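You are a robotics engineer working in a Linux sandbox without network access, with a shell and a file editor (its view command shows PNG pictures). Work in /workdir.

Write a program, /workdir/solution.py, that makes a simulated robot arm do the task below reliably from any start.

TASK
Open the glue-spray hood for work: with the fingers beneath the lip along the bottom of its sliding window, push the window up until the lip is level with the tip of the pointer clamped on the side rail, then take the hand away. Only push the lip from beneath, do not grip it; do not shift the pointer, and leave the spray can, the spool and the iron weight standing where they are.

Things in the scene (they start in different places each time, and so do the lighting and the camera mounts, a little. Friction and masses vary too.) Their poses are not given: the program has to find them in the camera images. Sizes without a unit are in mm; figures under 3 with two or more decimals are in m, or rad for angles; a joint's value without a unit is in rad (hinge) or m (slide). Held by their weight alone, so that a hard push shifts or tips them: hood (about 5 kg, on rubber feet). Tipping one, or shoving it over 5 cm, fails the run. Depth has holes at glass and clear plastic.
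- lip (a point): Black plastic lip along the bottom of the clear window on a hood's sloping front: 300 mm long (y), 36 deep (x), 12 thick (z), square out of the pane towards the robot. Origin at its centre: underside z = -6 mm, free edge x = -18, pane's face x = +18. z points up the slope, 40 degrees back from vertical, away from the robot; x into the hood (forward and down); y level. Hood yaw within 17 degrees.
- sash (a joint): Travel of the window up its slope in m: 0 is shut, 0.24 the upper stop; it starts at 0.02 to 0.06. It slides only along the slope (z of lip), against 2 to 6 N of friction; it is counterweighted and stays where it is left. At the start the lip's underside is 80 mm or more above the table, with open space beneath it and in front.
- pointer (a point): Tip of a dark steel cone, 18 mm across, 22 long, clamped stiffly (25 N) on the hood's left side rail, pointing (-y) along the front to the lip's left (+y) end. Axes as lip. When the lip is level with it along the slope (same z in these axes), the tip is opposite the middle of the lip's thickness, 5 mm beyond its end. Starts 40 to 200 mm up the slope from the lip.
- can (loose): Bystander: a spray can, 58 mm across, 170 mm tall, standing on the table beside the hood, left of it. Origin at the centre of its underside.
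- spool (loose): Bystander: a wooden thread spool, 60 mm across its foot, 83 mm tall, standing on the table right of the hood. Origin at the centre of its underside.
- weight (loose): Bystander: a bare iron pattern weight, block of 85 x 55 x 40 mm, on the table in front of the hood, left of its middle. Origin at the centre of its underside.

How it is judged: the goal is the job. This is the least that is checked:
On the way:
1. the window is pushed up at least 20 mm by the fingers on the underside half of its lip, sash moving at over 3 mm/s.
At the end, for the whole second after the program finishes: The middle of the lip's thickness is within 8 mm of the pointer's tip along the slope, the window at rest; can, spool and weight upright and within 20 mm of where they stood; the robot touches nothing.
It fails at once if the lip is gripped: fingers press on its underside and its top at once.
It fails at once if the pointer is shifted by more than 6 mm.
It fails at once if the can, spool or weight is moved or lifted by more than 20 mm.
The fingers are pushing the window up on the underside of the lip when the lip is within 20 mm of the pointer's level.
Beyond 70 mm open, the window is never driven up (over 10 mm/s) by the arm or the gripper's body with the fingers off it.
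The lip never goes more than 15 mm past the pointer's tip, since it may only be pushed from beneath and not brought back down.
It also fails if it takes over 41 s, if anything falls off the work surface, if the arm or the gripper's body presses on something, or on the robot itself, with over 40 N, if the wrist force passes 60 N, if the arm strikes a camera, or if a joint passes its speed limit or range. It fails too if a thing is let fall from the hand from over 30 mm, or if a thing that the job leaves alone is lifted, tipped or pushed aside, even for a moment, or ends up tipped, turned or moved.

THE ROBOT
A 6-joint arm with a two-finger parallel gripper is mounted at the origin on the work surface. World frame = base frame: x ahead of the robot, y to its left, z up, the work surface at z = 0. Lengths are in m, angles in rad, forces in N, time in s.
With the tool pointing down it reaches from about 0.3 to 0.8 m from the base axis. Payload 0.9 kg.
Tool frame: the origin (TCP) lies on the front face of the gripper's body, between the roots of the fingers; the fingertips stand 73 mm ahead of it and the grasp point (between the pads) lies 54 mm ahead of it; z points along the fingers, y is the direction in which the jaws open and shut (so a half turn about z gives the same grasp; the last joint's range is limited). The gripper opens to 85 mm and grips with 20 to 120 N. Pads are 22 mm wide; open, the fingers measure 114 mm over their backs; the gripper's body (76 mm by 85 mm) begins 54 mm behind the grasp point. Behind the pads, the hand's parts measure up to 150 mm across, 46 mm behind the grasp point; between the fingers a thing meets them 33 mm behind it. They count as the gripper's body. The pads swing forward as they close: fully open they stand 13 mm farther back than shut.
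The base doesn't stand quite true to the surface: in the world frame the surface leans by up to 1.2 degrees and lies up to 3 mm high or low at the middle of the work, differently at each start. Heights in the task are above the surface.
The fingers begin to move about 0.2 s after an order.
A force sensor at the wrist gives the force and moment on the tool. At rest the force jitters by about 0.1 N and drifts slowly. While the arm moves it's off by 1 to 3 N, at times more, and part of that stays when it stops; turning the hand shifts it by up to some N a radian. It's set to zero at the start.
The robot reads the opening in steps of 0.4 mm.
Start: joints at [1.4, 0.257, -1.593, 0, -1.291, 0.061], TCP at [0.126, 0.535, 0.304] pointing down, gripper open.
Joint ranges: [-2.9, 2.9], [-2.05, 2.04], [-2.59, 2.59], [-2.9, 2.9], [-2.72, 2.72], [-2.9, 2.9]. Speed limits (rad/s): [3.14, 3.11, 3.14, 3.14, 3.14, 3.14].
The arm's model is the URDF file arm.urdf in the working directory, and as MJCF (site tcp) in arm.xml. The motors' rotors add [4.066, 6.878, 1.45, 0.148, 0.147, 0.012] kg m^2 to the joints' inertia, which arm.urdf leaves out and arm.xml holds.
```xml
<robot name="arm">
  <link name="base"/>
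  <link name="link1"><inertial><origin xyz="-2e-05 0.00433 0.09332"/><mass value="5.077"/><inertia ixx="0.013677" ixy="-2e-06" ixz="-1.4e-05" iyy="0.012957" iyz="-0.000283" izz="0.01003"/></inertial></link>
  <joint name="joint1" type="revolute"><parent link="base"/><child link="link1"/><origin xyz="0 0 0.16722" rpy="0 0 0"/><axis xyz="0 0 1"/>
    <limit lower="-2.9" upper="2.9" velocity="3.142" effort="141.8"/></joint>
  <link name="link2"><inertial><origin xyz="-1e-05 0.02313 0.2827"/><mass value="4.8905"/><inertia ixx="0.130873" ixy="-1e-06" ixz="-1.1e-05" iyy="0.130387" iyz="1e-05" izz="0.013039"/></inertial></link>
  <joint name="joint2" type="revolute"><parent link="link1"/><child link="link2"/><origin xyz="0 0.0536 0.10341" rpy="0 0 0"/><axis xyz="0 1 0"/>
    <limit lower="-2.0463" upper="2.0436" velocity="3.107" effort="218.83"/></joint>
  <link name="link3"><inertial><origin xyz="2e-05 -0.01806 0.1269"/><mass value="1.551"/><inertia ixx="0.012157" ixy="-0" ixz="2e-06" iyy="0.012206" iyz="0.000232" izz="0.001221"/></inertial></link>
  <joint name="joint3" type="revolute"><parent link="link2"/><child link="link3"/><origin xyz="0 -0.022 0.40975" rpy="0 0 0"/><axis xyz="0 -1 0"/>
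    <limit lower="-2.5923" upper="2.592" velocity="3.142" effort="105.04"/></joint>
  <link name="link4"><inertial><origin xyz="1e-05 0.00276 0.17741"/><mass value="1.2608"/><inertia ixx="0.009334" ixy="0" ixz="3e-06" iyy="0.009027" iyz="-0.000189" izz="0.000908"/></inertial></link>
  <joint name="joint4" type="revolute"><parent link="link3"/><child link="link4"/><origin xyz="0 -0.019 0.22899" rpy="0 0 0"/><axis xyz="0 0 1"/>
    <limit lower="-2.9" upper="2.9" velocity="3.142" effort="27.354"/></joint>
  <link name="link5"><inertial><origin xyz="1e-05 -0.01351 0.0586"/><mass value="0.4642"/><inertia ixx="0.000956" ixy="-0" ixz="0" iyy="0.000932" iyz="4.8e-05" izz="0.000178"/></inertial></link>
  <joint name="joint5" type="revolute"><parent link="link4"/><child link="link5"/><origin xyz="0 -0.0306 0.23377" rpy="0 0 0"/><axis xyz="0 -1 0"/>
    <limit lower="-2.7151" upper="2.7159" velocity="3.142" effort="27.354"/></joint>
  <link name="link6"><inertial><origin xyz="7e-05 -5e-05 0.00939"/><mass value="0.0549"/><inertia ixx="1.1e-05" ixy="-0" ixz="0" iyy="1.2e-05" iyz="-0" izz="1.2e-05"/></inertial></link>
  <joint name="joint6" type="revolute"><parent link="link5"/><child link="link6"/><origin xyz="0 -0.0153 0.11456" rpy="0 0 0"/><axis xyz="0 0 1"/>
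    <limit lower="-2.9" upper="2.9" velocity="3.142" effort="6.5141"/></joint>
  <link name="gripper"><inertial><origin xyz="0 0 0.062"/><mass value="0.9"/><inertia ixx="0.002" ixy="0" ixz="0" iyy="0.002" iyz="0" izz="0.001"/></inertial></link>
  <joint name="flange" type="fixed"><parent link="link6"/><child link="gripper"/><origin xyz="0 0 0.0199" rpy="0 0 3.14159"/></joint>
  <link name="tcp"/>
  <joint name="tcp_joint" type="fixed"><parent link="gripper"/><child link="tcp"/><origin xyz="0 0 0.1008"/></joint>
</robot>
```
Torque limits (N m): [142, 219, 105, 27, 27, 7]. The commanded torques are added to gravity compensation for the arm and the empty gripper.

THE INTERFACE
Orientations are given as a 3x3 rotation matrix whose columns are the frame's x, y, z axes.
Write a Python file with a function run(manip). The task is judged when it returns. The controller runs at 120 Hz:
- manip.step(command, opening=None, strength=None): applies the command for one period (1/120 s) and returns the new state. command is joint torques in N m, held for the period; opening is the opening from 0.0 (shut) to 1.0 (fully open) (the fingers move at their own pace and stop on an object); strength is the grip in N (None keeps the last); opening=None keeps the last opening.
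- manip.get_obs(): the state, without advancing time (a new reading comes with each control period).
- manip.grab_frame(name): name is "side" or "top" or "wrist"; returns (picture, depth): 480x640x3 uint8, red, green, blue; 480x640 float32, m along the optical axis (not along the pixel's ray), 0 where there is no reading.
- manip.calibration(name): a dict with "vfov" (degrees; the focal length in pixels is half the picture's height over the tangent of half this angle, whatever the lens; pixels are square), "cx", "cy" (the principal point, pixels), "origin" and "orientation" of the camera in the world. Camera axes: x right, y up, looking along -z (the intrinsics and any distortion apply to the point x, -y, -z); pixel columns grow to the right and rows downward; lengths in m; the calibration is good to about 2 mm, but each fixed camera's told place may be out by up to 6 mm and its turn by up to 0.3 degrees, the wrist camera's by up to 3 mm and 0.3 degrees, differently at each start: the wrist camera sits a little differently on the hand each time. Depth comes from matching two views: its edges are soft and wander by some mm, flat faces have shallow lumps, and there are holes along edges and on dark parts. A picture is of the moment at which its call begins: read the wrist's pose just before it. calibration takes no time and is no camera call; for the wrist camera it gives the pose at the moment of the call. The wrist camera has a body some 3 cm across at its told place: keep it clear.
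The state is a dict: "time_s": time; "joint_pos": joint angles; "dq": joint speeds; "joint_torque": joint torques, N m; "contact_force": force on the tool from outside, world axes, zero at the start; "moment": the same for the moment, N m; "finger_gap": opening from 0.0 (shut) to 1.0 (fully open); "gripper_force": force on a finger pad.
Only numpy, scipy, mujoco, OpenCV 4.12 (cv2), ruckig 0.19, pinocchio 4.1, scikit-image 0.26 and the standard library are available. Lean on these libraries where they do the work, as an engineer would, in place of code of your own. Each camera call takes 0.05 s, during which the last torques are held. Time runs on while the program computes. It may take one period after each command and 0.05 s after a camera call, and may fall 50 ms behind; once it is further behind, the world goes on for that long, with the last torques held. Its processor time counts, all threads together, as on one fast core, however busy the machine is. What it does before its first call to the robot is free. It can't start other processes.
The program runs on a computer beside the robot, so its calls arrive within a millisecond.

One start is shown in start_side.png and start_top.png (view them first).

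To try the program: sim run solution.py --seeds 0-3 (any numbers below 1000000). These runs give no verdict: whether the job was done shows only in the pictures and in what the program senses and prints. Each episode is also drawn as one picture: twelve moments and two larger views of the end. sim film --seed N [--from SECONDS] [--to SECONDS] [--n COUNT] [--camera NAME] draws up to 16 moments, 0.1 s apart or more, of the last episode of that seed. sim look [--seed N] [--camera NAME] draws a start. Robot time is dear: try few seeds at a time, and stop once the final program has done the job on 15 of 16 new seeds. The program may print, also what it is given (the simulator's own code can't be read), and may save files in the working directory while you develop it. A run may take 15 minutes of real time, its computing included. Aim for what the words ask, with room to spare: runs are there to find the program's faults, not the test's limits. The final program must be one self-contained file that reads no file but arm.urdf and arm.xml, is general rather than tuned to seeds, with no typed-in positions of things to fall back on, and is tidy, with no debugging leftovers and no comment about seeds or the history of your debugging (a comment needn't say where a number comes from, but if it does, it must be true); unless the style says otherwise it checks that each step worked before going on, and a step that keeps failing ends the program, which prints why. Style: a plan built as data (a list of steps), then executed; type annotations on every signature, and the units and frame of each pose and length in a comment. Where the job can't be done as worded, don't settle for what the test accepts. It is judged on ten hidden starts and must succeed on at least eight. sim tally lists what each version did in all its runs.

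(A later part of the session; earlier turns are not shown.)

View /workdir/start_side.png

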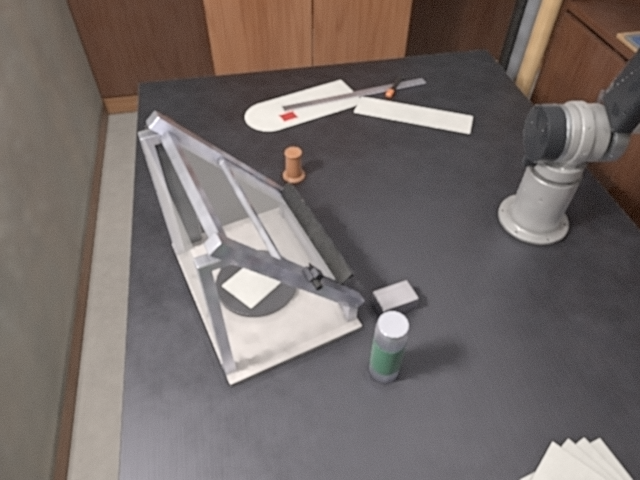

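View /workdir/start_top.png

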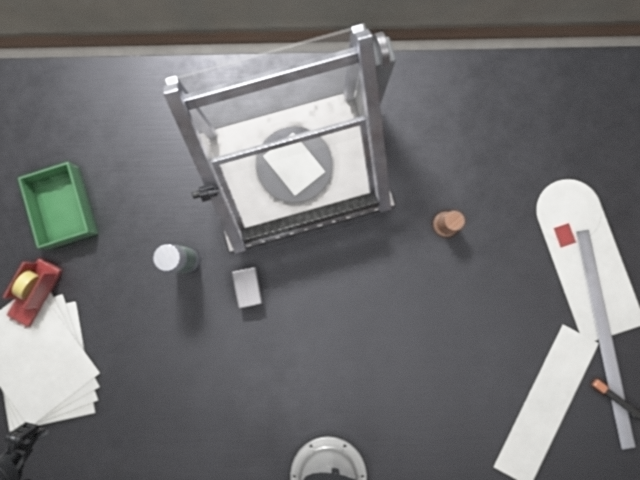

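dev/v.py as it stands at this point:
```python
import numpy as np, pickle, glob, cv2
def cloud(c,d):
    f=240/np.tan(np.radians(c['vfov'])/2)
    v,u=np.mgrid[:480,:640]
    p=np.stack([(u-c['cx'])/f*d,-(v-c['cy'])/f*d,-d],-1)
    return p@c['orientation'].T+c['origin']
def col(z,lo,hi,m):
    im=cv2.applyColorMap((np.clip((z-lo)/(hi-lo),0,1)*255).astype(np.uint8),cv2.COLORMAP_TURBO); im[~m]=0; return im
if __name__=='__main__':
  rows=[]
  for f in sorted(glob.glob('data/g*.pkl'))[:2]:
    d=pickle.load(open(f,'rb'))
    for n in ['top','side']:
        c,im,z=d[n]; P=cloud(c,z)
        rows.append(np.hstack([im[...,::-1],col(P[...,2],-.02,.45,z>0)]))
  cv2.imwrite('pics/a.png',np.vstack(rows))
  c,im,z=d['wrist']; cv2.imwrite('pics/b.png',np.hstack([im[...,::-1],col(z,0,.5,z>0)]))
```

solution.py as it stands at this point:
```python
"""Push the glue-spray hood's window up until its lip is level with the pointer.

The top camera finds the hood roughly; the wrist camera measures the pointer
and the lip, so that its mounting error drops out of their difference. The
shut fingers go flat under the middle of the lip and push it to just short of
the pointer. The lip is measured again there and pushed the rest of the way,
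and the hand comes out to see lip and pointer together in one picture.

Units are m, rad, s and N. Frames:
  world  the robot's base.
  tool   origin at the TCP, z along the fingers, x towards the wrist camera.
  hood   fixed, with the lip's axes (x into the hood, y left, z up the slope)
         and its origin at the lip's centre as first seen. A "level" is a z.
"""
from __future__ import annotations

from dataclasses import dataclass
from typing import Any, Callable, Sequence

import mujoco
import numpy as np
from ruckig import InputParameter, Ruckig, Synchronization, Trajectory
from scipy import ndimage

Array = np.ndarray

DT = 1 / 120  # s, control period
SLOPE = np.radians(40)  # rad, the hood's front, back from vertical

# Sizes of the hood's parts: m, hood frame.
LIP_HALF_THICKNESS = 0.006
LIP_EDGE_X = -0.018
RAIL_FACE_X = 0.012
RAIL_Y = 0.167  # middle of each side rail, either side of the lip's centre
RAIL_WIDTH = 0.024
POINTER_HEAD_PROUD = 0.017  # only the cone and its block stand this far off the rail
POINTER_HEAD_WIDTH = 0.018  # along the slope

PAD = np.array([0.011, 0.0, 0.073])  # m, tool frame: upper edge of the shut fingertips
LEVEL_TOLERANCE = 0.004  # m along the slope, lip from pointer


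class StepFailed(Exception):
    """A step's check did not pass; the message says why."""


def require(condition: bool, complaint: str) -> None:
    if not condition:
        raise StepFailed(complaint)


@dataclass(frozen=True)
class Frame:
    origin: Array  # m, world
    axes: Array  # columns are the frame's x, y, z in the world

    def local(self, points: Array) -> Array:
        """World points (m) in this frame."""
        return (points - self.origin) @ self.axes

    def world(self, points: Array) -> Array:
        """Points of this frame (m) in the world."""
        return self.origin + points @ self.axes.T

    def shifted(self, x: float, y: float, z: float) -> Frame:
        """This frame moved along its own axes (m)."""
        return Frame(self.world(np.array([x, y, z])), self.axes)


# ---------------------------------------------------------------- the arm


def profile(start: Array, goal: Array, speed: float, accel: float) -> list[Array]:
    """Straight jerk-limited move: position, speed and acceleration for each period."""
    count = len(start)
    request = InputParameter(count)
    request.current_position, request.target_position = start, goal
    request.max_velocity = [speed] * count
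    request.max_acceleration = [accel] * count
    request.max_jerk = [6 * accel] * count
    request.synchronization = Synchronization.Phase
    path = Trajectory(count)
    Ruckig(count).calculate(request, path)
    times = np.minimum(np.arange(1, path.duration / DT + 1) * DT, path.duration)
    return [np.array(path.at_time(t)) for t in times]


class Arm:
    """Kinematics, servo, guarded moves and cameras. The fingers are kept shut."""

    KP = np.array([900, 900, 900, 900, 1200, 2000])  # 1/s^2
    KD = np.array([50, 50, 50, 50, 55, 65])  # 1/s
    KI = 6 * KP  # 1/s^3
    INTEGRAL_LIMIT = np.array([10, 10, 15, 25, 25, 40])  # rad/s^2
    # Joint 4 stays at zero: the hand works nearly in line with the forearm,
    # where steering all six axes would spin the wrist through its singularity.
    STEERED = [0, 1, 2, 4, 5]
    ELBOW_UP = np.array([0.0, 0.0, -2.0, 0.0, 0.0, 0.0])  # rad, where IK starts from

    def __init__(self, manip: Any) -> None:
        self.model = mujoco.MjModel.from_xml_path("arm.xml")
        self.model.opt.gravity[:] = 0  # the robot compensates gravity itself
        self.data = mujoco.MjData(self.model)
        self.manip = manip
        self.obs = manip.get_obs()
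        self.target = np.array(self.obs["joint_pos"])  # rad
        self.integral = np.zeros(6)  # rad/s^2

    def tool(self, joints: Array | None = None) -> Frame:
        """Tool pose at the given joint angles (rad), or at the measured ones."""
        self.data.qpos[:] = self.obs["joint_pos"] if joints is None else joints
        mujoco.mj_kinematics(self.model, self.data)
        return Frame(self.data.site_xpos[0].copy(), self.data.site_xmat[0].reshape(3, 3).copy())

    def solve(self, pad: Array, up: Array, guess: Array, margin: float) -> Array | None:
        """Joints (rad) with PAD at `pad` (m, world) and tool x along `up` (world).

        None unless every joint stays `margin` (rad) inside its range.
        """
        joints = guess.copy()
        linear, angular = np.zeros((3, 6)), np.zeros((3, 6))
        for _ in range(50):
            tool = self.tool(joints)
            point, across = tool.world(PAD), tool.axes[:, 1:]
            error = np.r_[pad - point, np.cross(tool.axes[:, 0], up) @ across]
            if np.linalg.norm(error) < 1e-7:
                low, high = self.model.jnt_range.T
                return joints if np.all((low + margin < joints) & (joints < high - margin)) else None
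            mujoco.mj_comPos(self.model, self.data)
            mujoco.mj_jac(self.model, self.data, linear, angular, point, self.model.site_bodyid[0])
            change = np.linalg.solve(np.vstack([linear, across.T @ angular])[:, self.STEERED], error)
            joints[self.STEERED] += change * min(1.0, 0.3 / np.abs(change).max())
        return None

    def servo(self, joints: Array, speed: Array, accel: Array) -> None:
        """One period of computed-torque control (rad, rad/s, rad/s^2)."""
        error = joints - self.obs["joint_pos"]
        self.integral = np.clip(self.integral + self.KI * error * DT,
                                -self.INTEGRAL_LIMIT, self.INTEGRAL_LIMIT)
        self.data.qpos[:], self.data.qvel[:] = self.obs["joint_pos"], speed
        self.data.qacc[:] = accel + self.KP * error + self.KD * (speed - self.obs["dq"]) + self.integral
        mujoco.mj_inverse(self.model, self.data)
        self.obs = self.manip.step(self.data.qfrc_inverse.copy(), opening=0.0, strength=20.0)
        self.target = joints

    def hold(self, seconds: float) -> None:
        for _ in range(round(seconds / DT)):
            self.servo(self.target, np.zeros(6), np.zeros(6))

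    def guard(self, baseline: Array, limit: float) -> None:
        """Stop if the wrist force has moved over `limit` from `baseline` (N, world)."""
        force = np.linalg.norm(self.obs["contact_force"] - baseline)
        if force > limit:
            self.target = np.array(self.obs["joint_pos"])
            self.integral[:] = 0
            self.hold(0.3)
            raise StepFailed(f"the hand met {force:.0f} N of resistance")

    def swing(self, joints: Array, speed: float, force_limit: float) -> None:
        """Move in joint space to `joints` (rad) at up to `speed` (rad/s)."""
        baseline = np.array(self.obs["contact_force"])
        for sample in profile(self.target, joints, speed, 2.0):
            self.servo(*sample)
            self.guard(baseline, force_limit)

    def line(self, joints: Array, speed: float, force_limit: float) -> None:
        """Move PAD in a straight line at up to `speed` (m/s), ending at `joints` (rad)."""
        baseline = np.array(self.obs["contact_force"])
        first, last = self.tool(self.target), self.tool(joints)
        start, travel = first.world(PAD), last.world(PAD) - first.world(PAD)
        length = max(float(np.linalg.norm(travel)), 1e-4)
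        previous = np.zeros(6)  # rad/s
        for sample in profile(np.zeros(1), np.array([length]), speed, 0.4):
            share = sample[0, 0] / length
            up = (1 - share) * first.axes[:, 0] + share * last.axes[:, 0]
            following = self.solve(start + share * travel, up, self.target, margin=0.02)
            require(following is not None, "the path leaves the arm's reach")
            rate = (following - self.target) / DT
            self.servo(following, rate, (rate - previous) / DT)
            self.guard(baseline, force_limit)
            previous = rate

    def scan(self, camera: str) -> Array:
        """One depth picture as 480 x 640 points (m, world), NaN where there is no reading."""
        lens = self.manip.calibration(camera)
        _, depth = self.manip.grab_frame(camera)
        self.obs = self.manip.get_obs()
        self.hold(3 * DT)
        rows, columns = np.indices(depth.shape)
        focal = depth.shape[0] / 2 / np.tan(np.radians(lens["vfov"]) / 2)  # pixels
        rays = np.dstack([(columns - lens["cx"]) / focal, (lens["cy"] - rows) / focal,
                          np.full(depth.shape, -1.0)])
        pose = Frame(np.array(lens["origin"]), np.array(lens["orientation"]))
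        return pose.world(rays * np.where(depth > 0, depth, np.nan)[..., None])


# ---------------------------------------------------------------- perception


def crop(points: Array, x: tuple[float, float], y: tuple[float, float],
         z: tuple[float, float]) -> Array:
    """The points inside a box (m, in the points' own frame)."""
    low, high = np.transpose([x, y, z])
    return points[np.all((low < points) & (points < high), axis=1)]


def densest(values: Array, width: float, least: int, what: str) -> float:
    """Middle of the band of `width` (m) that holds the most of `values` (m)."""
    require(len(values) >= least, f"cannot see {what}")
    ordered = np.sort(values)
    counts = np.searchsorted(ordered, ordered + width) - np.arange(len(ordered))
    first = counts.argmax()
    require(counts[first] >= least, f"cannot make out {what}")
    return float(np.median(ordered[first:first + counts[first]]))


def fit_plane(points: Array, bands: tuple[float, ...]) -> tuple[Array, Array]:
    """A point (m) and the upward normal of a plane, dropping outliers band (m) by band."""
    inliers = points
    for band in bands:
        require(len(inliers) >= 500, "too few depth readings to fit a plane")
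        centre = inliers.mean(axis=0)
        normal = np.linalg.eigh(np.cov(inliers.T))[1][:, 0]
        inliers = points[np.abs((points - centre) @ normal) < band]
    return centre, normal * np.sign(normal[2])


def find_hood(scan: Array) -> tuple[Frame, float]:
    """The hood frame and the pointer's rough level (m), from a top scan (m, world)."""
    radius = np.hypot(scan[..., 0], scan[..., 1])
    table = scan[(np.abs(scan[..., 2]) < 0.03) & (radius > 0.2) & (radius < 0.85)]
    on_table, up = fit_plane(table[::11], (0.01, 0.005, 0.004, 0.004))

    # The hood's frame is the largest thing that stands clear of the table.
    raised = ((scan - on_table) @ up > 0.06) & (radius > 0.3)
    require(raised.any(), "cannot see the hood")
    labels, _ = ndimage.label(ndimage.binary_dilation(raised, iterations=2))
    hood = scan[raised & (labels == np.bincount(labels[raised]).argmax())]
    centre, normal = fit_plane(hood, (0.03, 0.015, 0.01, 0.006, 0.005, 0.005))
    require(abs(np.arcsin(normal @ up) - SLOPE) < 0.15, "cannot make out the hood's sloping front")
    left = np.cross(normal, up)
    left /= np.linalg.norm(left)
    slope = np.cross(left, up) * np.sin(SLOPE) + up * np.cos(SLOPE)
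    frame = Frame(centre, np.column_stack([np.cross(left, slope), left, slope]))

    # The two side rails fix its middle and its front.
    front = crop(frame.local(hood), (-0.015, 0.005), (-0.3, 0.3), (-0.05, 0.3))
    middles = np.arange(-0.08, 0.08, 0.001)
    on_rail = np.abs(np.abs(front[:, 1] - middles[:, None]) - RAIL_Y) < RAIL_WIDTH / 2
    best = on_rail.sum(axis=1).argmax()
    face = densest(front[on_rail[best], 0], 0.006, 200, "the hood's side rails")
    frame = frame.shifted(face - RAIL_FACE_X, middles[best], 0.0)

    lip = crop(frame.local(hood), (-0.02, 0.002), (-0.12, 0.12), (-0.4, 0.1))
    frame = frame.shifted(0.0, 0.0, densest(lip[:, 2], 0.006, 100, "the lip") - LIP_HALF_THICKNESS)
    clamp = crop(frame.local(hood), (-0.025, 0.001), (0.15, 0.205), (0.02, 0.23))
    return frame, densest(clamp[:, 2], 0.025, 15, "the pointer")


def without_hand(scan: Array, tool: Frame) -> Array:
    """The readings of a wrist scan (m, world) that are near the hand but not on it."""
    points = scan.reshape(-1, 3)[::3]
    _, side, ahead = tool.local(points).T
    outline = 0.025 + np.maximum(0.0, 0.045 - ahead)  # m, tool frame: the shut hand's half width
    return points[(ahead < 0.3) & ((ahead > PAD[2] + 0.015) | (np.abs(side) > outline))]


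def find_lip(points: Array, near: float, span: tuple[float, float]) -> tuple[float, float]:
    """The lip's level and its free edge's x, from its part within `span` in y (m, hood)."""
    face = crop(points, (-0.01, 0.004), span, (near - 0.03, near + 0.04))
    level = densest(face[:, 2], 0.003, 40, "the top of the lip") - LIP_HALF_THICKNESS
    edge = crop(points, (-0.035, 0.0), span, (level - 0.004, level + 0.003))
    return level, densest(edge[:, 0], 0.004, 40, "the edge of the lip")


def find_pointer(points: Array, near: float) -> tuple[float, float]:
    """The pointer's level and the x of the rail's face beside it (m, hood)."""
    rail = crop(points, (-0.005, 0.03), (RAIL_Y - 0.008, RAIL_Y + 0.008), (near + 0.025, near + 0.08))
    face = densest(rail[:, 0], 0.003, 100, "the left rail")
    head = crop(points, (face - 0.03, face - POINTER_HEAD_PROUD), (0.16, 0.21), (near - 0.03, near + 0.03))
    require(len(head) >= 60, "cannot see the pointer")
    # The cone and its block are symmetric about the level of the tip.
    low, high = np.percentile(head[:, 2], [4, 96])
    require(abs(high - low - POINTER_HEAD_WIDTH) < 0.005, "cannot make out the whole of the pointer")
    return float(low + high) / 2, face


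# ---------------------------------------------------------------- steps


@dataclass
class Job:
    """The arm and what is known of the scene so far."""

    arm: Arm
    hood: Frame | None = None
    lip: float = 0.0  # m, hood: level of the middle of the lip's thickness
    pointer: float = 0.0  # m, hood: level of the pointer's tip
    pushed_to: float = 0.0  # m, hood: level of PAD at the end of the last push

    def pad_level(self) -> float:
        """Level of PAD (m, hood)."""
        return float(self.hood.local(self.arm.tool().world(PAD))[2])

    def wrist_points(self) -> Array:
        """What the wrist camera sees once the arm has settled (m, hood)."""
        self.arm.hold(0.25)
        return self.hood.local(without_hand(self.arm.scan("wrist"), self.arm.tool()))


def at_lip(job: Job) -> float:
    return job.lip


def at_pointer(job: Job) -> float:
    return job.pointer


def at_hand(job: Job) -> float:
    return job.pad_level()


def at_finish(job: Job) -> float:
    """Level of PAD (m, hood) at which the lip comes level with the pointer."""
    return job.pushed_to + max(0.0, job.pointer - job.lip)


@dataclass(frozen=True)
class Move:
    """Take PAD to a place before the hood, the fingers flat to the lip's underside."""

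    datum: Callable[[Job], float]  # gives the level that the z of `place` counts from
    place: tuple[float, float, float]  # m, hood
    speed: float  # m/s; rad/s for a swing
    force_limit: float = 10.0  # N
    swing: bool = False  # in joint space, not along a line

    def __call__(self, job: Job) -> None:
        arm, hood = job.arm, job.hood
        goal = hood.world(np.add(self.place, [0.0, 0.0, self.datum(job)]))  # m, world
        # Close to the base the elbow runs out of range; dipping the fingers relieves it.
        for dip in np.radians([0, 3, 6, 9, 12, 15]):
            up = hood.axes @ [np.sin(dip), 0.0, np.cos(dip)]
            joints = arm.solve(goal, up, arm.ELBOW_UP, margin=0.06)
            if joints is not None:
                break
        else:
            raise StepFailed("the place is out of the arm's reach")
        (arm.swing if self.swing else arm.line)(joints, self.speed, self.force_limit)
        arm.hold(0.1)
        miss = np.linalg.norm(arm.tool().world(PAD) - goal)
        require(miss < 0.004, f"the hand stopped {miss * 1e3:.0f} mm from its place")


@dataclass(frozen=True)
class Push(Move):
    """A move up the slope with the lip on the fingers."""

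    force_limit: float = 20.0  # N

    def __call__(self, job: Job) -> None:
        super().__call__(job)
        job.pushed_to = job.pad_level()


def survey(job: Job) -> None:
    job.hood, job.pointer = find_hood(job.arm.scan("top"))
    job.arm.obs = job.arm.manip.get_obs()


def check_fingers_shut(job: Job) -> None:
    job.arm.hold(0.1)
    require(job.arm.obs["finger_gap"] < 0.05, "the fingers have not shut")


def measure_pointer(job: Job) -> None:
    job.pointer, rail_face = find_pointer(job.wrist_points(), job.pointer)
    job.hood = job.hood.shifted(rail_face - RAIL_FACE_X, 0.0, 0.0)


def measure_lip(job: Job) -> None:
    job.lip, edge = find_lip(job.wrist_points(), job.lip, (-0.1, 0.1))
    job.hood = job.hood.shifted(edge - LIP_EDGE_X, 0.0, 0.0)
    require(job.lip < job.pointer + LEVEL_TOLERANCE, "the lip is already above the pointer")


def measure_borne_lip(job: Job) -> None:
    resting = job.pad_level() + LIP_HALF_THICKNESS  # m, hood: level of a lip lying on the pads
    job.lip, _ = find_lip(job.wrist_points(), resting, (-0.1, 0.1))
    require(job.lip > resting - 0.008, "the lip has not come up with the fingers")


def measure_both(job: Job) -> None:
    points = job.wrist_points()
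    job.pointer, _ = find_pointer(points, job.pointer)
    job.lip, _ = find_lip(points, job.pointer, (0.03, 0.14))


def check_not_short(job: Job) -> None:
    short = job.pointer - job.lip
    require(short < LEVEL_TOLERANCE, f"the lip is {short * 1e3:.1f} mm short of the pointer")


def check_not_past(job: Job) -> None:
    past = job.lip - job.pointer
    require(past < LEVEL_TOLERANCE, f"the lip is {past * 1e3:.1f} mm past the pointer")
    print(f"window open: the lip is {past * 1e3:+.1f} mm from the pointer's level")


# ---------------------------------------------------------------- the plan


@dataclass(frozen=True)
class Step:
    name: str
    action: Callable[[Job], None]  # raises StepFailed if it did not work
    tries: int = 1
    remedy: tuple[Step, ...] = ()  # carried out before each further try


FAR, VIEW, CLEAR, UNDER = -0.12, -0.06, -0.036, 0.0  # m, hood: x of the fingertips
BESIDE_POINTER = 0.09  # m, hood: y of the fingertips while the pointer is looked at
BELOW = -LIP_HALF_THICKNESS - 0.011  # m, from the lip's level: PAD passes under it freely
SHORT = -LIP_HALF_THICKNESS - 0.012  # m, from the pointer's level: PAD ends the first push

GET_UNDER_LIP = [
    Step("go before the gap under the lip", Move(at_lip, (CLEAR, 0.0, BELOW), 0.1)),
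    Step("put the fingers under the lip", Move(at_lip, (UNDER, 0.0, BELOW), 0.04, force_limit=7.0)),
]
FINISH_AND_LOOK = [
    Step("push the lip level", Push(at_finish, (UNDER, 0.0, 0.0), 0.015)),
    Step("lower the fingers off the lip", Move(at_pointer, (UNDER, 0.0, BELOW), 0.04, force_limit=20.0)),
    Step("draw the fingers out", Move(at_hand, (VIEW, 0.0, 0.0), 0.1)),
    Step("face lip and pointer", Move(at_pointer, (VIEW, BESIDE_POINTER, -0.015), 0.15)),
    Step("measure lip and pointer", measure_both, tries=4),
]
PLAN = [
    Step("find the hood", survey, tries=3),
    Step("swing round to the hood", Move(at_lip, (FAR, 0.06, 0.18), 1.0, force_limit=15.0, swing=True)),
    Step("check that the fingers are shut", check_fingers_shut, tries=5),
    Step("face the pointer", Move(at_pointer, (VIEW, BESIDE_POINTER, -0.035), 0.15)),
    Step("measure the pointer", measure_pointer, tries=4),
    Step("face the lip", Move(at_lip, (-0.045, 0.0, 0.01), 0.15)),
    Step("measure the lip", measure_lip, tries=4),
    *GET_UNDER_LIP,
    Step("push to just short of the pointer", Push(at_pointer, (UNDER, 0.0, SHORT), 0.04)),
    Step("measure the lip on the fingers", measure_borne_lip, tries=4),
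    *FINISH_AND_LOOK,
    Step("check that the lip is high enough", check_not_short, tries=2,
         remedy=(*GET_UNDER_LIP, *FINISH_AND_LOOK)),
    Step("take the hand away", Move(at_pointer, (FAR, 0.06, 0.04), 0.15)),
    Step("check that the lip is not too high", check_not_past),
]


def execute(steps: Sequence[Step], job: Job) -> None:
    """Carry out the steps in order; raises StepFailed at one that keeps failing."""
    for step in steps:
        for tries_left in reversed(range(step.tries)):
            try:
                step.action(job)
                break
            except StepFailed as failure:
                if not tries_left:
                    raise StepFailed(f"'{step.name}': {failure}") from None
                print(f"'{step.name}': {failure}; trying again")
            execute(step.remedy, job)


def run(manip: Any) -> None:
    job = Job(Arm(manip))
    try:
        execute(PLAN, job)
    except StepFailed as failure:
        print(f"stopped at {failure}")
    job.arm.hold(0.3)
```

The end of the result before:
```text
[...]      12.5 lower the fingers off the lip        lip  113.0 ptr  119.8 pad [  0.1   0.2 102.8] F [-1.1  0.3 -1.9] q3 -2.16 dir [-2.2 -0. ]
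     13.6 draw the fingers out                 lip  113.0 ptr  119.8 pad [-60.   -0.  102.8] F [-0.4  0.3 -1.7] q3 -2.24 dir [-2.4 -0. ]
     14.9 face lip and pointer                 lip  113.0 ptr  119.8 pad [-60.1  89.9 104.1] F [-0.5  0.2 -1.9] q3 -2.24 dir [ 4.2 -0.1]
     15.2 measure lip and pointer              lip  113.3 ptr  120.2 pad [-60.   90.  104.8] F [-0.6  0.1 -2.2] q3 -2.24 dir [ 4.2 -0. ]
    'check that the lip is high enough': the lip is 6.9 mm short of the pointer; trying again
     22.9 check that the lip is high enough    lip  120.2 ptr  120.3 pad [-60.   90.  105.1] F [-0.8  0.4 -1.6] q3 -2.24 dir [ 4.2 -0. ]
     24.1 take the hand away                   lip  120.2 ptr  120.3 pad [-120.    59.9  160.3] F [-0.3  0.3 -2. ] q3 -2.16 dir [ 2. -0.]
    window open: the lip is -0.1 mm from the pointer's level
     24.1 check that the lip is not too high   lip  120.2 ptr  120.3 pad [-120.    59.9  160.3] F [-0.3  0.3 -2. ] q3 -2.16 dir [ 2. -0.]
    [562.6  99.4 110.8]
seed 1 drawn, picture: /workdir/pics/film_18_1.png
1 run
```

```bash
cd /workdir; cat > dev/t2.py <<'E'
import sys; sys.path.insert(0,'/workdir')
import solution as s, glob, numpy as np, pickle, os, cv2
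from v import cloud
class M:
    def get_obs(s): return dict(joint_pos=np.zeros(6))
A=s.Arm(M()); od=s.densest; out=[]
def dn(v,w,l,what):
    o=np.sort(v); out.append(f"{what.split()[-1] if 'of the' not in what else what.split()[1]}:{(np.searchsorted(o,o+w)-np.arange(len(o))).max()}/{l}"); return od(v,w,l,what)
s.densest=dn; ims=[]
for f in sorted(glob.glob('data/r*.pkl'),key=os.path.getmtime)[-int(sys.argv[1]):]:
    d=pickle.load(open(f,'rb')); H=s.Frame(*d['job'][:2]); p=d['job'][3]; out.clear()
    def sc(i):
        n,c,im,z=d['frames'][i]; P=cloud(c,z); P[z==0]=np.nan; return P
    s.find_hood(sc(0)); out.append('|')
    for i in (1,-1):
        L=H.local(sc(i).reshape(-1,3)[::3]); _,face=s.find_pointer(L,p)
        h=s.crop(L,(face-.03,face-.017),(.16,.21),(p-.03,p+.03)); lo,hi=np.percentile(h[:,2],[4,96]); out.append(f'head {len(h)} w{(hi-lo)*1e3:.1f}')
    s.find_lip(L,p,(.03,.14))
    print(' '.join(out))
    n,c,im,z=d['frames'][-1]; m=im[...,::-1].copy(); m[z==0]=(0,0,255); ims.append(np.vstack([im[120:300,60:420,::-1],m[120:300,60:420]]))
while len(ims)%5: ims.append(ims[0]*0)
cv2.imwrite('pics/a.png',np.vstack([np.hstack(ims[i:i+5]) for i in range(0,len(ims),5)]))
E
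python dev/t2.py 10
```

View /workdir/pics/a.png

```text
rails:1656/200 lip:587/100 pointer:99/15 | rail:1331/100 head 772 w16.6 rail:1313/100 head 721 w16.5 top:426/40 edge:1305/40
rails:1525/200 lip:595/100 pointer:142/15 | rail:1029/100 head 589 w16.4 rail:1029/100 head 561 w16.6 top:473/40 edge:1374/40
rails:1640/200 lip:655/100 pointer:110/15 | rail:1106/100 head 601 w15.9 rail:1042/100 head 575 w16.8 top:469/40 edge:1337/40
rails:1677/200 lip:654/100 pointer:148/15 | rail:1192/100 head 660 w16.3 rail:1182/100 head 631 w16.1 top:424/40 edge:1314/40
rails:1788/200 lip:602/100 pointer:152/15 | rail:1011/100 head 588 w17.2 rail:1050/100 head 558 w15.7 top:495/40 edge:1368/40
rails:1656/200 lip:687/100 pointer:107/15 | rail:1178/100 head 628 w16.3 rail:1196/100 head 653 w16.5 top:460/40 edge:1327/40
rails:1725/200 lip:624/100 pointer:148/15 | rail:1010/100 head 570 w16.2 rail:1023/100 head 538 w16.1 top:472/40 edge:1371/40
rails:1489/200 lip:580/100 pointer:125/15 | rail:1172/100 head 606 w16.4 rail:1122/100 head 614 w16.3 top:458/40 edge:1333/40
rails:1614/200 lip:580/100 pointer:141/15 | rail:1516/100 head 886 w16.9 rail:1371/100 head 783 w16.7 top:451/40 edge:1309/40
rails:1674/200 lip:657/100 pointer:120/15 | rail:1083/100 head 701 w16.5 rail:1086/100 head 650 w16.2 top:455/40 edge:1299/40
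```

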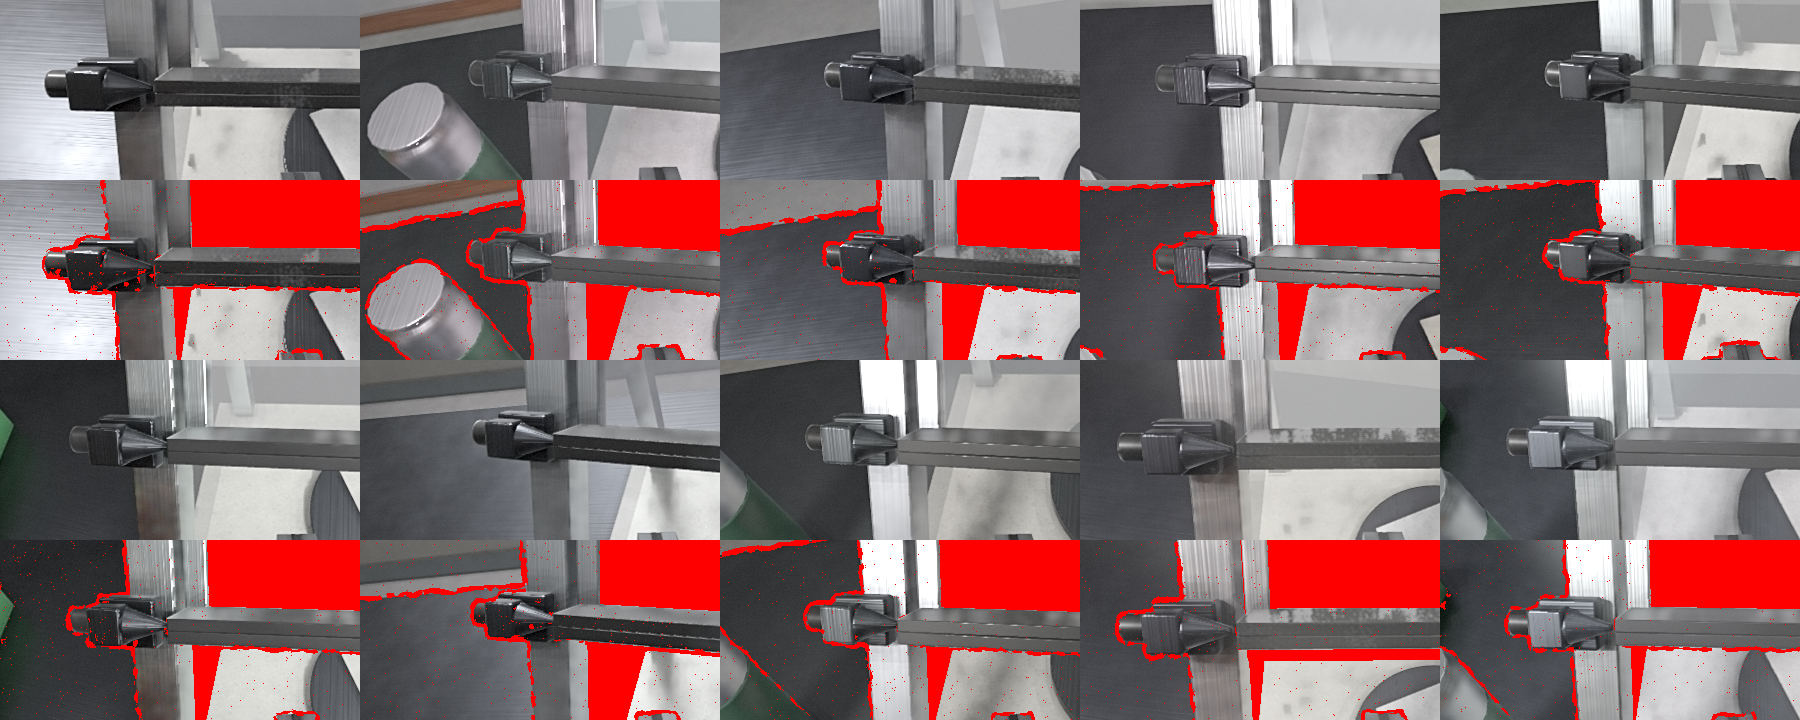

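```bash
cd /workdir; python - <<'E'
s=open('solution.py').read()
def r(a,b):
    global s
    assert a in s,a
    s=s.replace(a,b)
r("Move(at_pointer, (UNDER, 0.0, BELOW), 0.04, force_limit=20.0)","Move(at_hand, (UNDER, 0.0, -GAP), 0.04, force_limit=20.0)")
r("BELOW = -LIP_HALF_THICKNESS - 0.011  #","GAP = 0.011  # m along the slope, kept between pads and lip on the way in and out\nBELOW = -LIP_HALF_THICKNESS - GAP  #")
r("def at_lip(job: Job) -> float:\n",'def at_lip(job: Job) -> float:\n    """Level of the lip as last measured (m, hood)."""\n')
r("def at_pointer(job: Job) -> float:\n",'def at_pointer(job: Job) -> float:\n    """Level of the pointer as last measured (m, hood)."""\n')
r("def at_hand(job: Job) -> float:\n",'def at_hand(job: Job) -> float:\n    """Level of PAD now (m, hood)."""\n')
r('''"""The lip's level and its free edge's x, from its part within `span` in y (m, hood)."""''','''"""The level and the free edge's x of a lip at about level `near`.

    Only its part within `span` in y is used. All in m, hood frame.
    """''')
r('''"""The pointer's level and the x of the rail's face beside it (m, hood)."""''','''"""The level of a pointer at about level `near`, and the x of its rail's face (m, hood)."""''')
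r("    lip = crop(frame.local(hood)","    # Only the lip, between the rails, and the pointer's clamp stand out in front of them.\n    lip = crop(frame.local(hood)")
r("GET_UNDER_LIP = [","# Move(datum, (x, y, z above the datum) of PAD in m in the hood frame, speed)\nGET_UNDER_LIP = [")
r("- goal)\n        require(miss","- goal)  # m\n        require(miss")
r("    short = job.pointer - job.lip\n","    short = job.pointer - job.lip  # m along the slope\n")
r("    past = job.lip - job.pointer\n","    past = job.lip - job.pointer  # m along the slope\n")
r("def survey(job: Job) -> None:\n    job.hood, job.pointer = find_hood(job.arm.scan(\"top\"))\n    job.arm.obs = job.arm.manip.get_obs()\n","def survey(job: Job) -> None:\n    job.hood, job.pointer = find_hood(job.arm.scan(\"top\"))\n")
open('solution.py','w').write(s)
E
sim run solution.py --seeds 100-107
```

```text
seed 100: ran (18.78 s, 0.06 s of it while the program computed)
  peaks (forces smoothed over 0.04 s; joint_speed as a share of its limit): {'wrist_N': 7.15, 'joint_speed': 0.32}
  printed:
    window open: the lip is -0.2 mm from the pointer's level
seed 101: ran (20.41 s)
  peaks (forces smoothed over 0.04 s; joint_speed as a share of its limit): {'wrist_N': 6.91, 'joint_speed': 0.32}
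  printed:
    window open: the lip is +0.4 mm from the pointer's level
seed 102: ran (18.45 s, 0.05 s of it while the program computed)
  peaks (forces smoothed over 0.04 s; joint_speed as a share of its limit): {'wrist_N': 6.47, 'joint_speed': 0.32}
  printed:
    window open: the lip is -1.0 mm from the pointer's level
seed 103: ran (17.51 s, 0.06 s of it while the program computed)
  peaks (forces smoothed over 0.04 s; joint_speed as a share of its limit): {'wrist_N': 7.73, 'joint_speed': 0.32}
  printed:
    window open: the lip is -0.2 mm from the pointer's level
seed 104: ran (19.62 s)
  peaks (forces smoothed over 0.04 s; joint_speed as a share of its limit): {'wrist_N': 7.55, 'joint_speed': 0.32}
  printed:
    window open: the lip is +0.3 mm from the pointer's level
seed 105: ran (17.85 s)
  peaks (forces smoothed over 0.04 s; joint_speed as a share of its limit): {'wrist_N': 6.61, 'joint_speed': 0.32}
  printed:
    window open: the lip is -0.3 mm from the pointer's level
seed 106: ran (17.47 s)
  peaks (forces smoothed over 0.04 s; joint_speed as a share of its limit): {'wrist_N': 6.28, 'joint_speed': 0.32}
  printed:
    window open: the lip is -0.6 mm from the pointer's level
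seed 107: ran (17.65 s, 0.05 s of it while the program computed)
  peaks (forces smoothed over 0.04 s; joint_speed as a share of its limit): {'wrist_N': 4.62, 'joint_speed': 0.32}
  printed:
    window open: the lip is +0.3 mm from the pointer's level
seed 100 drawn, picture: /workdir/pics/film_26_100.png
seed 101 drawn, picture: /workdir/pics/film_26_101.png
seed 102 drawn, picture: /workdir/pics/film_26_102.png
seed 103 drawn, picture: /workdir/pics/film_26_103.png
seed 104 drawn, picture: /workdir/pics/film_26_104.png
seed 105 drawn, picture: /workdir/pics/film_26_105.png
seed 106 drawn, picture: /workdir/pics/film_26_106.png
seed 107 drawn, picture: /workdir/pics/film_26_107.png
8 run
```

```bash
cd /workdir; sim run solution.py --seeds 108-115 | grep -v drawn; python - <<'E'
import cv2,glob,numpy as np
fs=[glob.glob(f'pics/film_*_{s}.png')[0] for s in range(100,116)]
I=[cv2.imread(f) for f in fs]
cv2.imwrite('pics/a.png',np.vstack([np.hstack([cv2.resize(i[675:,:600],(480,360)) for i in I[k:k+4]]) for k in range(0,16,4)]))
T=[np.hstack([i[:225,:300],i[450:675,900:],cv2.absdiff(i[:225,:300],i[450:675,900:])*2])[:, :] for i in I]
cv2.imwrite('pics/b.png',np.vstack([np.hstack(T[k:k+2]) for k in range(0,16,2)]))
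E
sim tally
```

View /workdir/pics/a.png

View /workdir/pics/b.png

```text
seed 108: ran (18.0 s)
  peaks (forces smoothed over 0.04 s; joint_speed as a share of its limit): {'wrist_N': 7.21, 'joint_speed': 0.32}
  printed:
    window open: the lip is -0.0 mm from the pointer's level
seed 109: ran (17.73 s, 0.06 s of it while the program computed)
  peaks (forces smoothed over 0.04 s; joint_speed as a share of its limit): {'wrist_N': 6.09, 'joint_speed': 0.32}
  printed:
    window open: the lip is +0.2 mm from the pointer's level
seed 110: ran (20.32 s, 0.06 s of it while the program computed)
  peaks (forces smoothed over 0.04 s; joint_speed as a share of its limit): {'wrist_N': 7.12, 'joint_speed': 0.32}
  printed:
    window open: the lip is -0.3 mm from the pointer's level
seed 111: ran (17.6 s, 0.06 s of it while the program computed)
  peaks (forces smoothed over 0.04 s; joint_speed as a share of its limit): {'wrist_N': 6.02, 'joint_speed': 0.32}
  printed:
    window open: the lip is -0.2 mm from the pointer's level
seed 112: ran (19.0 s)
  peaks (forces smoothed over 0.04 s; joint_speed as a share of its limit): {'wrist_N': 7.32, 'joint_speed': 0.32}
  printed:
    window open: the lip is +0.4 mm from the pointer's level
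seed 113: ran (20.27 s)
  peaks (forces smoothed over 0.04 s; joint_speed as a share of its limit): {'wrist_N': 5.39, 'joint_speed': 0.32}
  printed:
    window open: the lip is -0.6 mm from the pointer's level
seed 114: ran (19.26 s)
  peaks (forces smoothed over 0.04 s; joint_speed as a share of its limit): {'wrist_N': 7.8, 'joint_speed': 0.32}
  printed:
    window open: the lip is +0.3 mm from the pointer's level
seed 115: ran (17.99 s)
  peaks (forces smoothed over 0.04 s; joint_speed as a share of its limit): {'wrist_N': 7.73, 'joint_speed': 0.32}
  printed:
    window open: the lip is +0.4 mm from the pointer's level
8 run
version 1, dev/grab.py: 4 runs, on seeds 0-3; peak wrist force 0 N, highest fall 0 mm, largest shift of a thing to be left alone 0 mm
version 2, dev/look.py: 4 runs, on seeds 0-3; peak wrist force 1 N, highest fall 0 mm, largest shift of a thing to be left alone 0 mm
version 3, dev/trace.py: 3 runs, on seeds 2-4; peak wrist force 6 N, highest fall 0 mm, largest shift of a thing to be left alone 0 mm
version 4, dev/trace.py: 6 runs, on seeds 5-10; peak wrist force 8 N, highest fall 0 mm, largest shift of a thing to be left alone 0 mm
version 5, dev/fault.py: 1 runs, on seeds 1; peak wrist force 5 N, highest fall 0 mm, largest shift of a thing to be left alone 0 mm
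version 6, solution.py as it stands: 16 runs, on seeds 100-115; peak wrist force 8 N, highest fall 0 mm, largest shift of a thing to be left alone 0 mm
```

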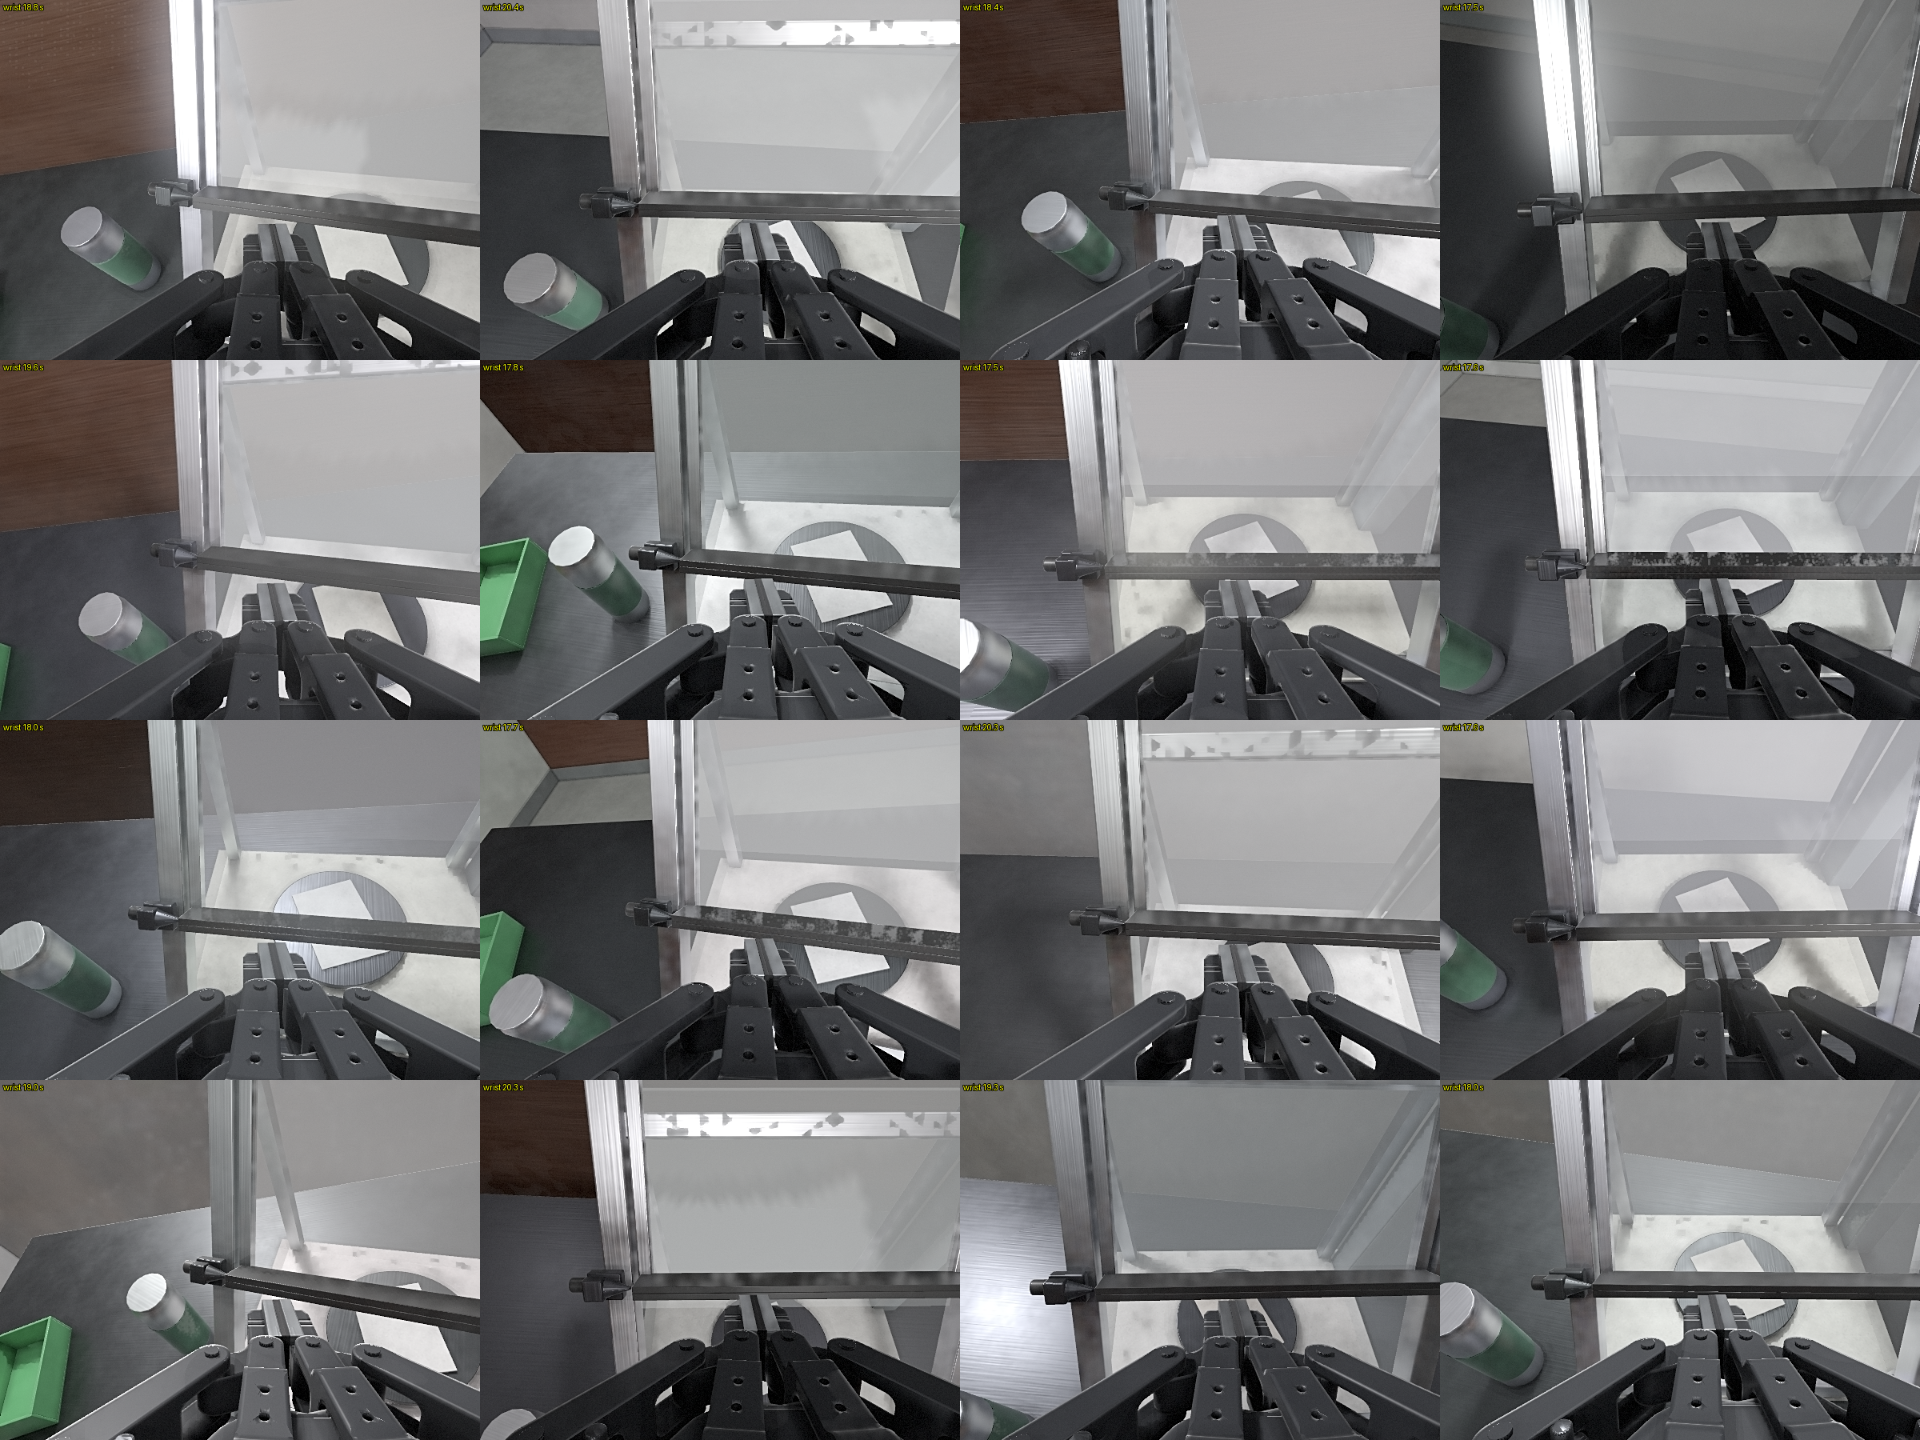

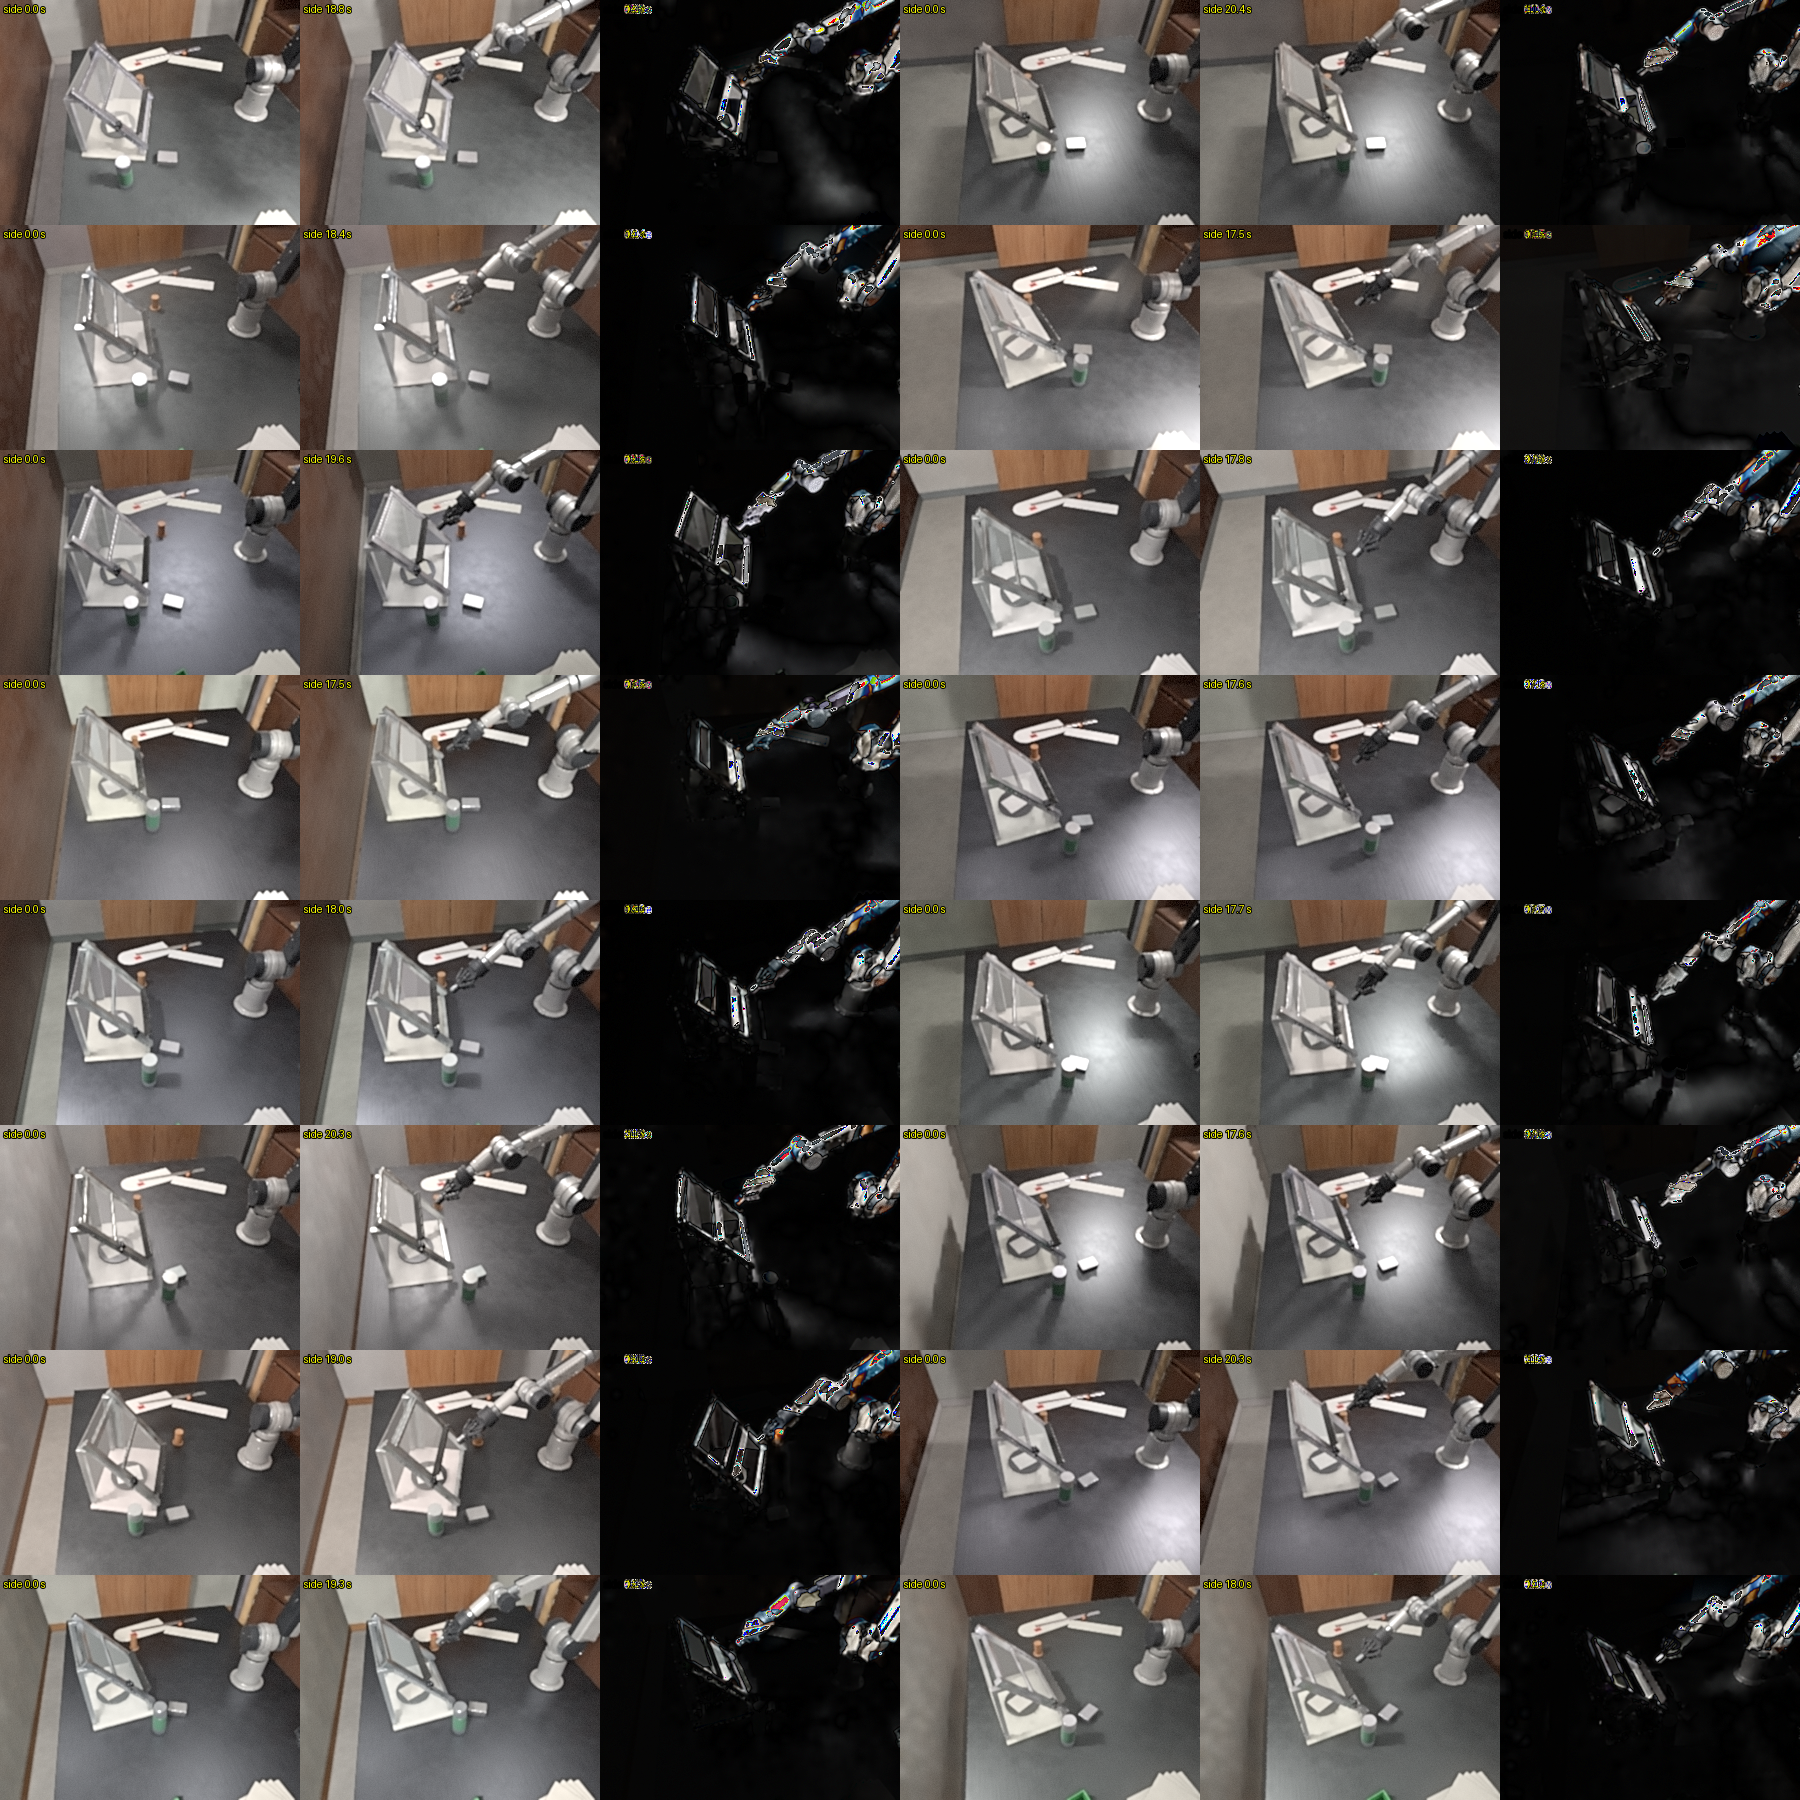

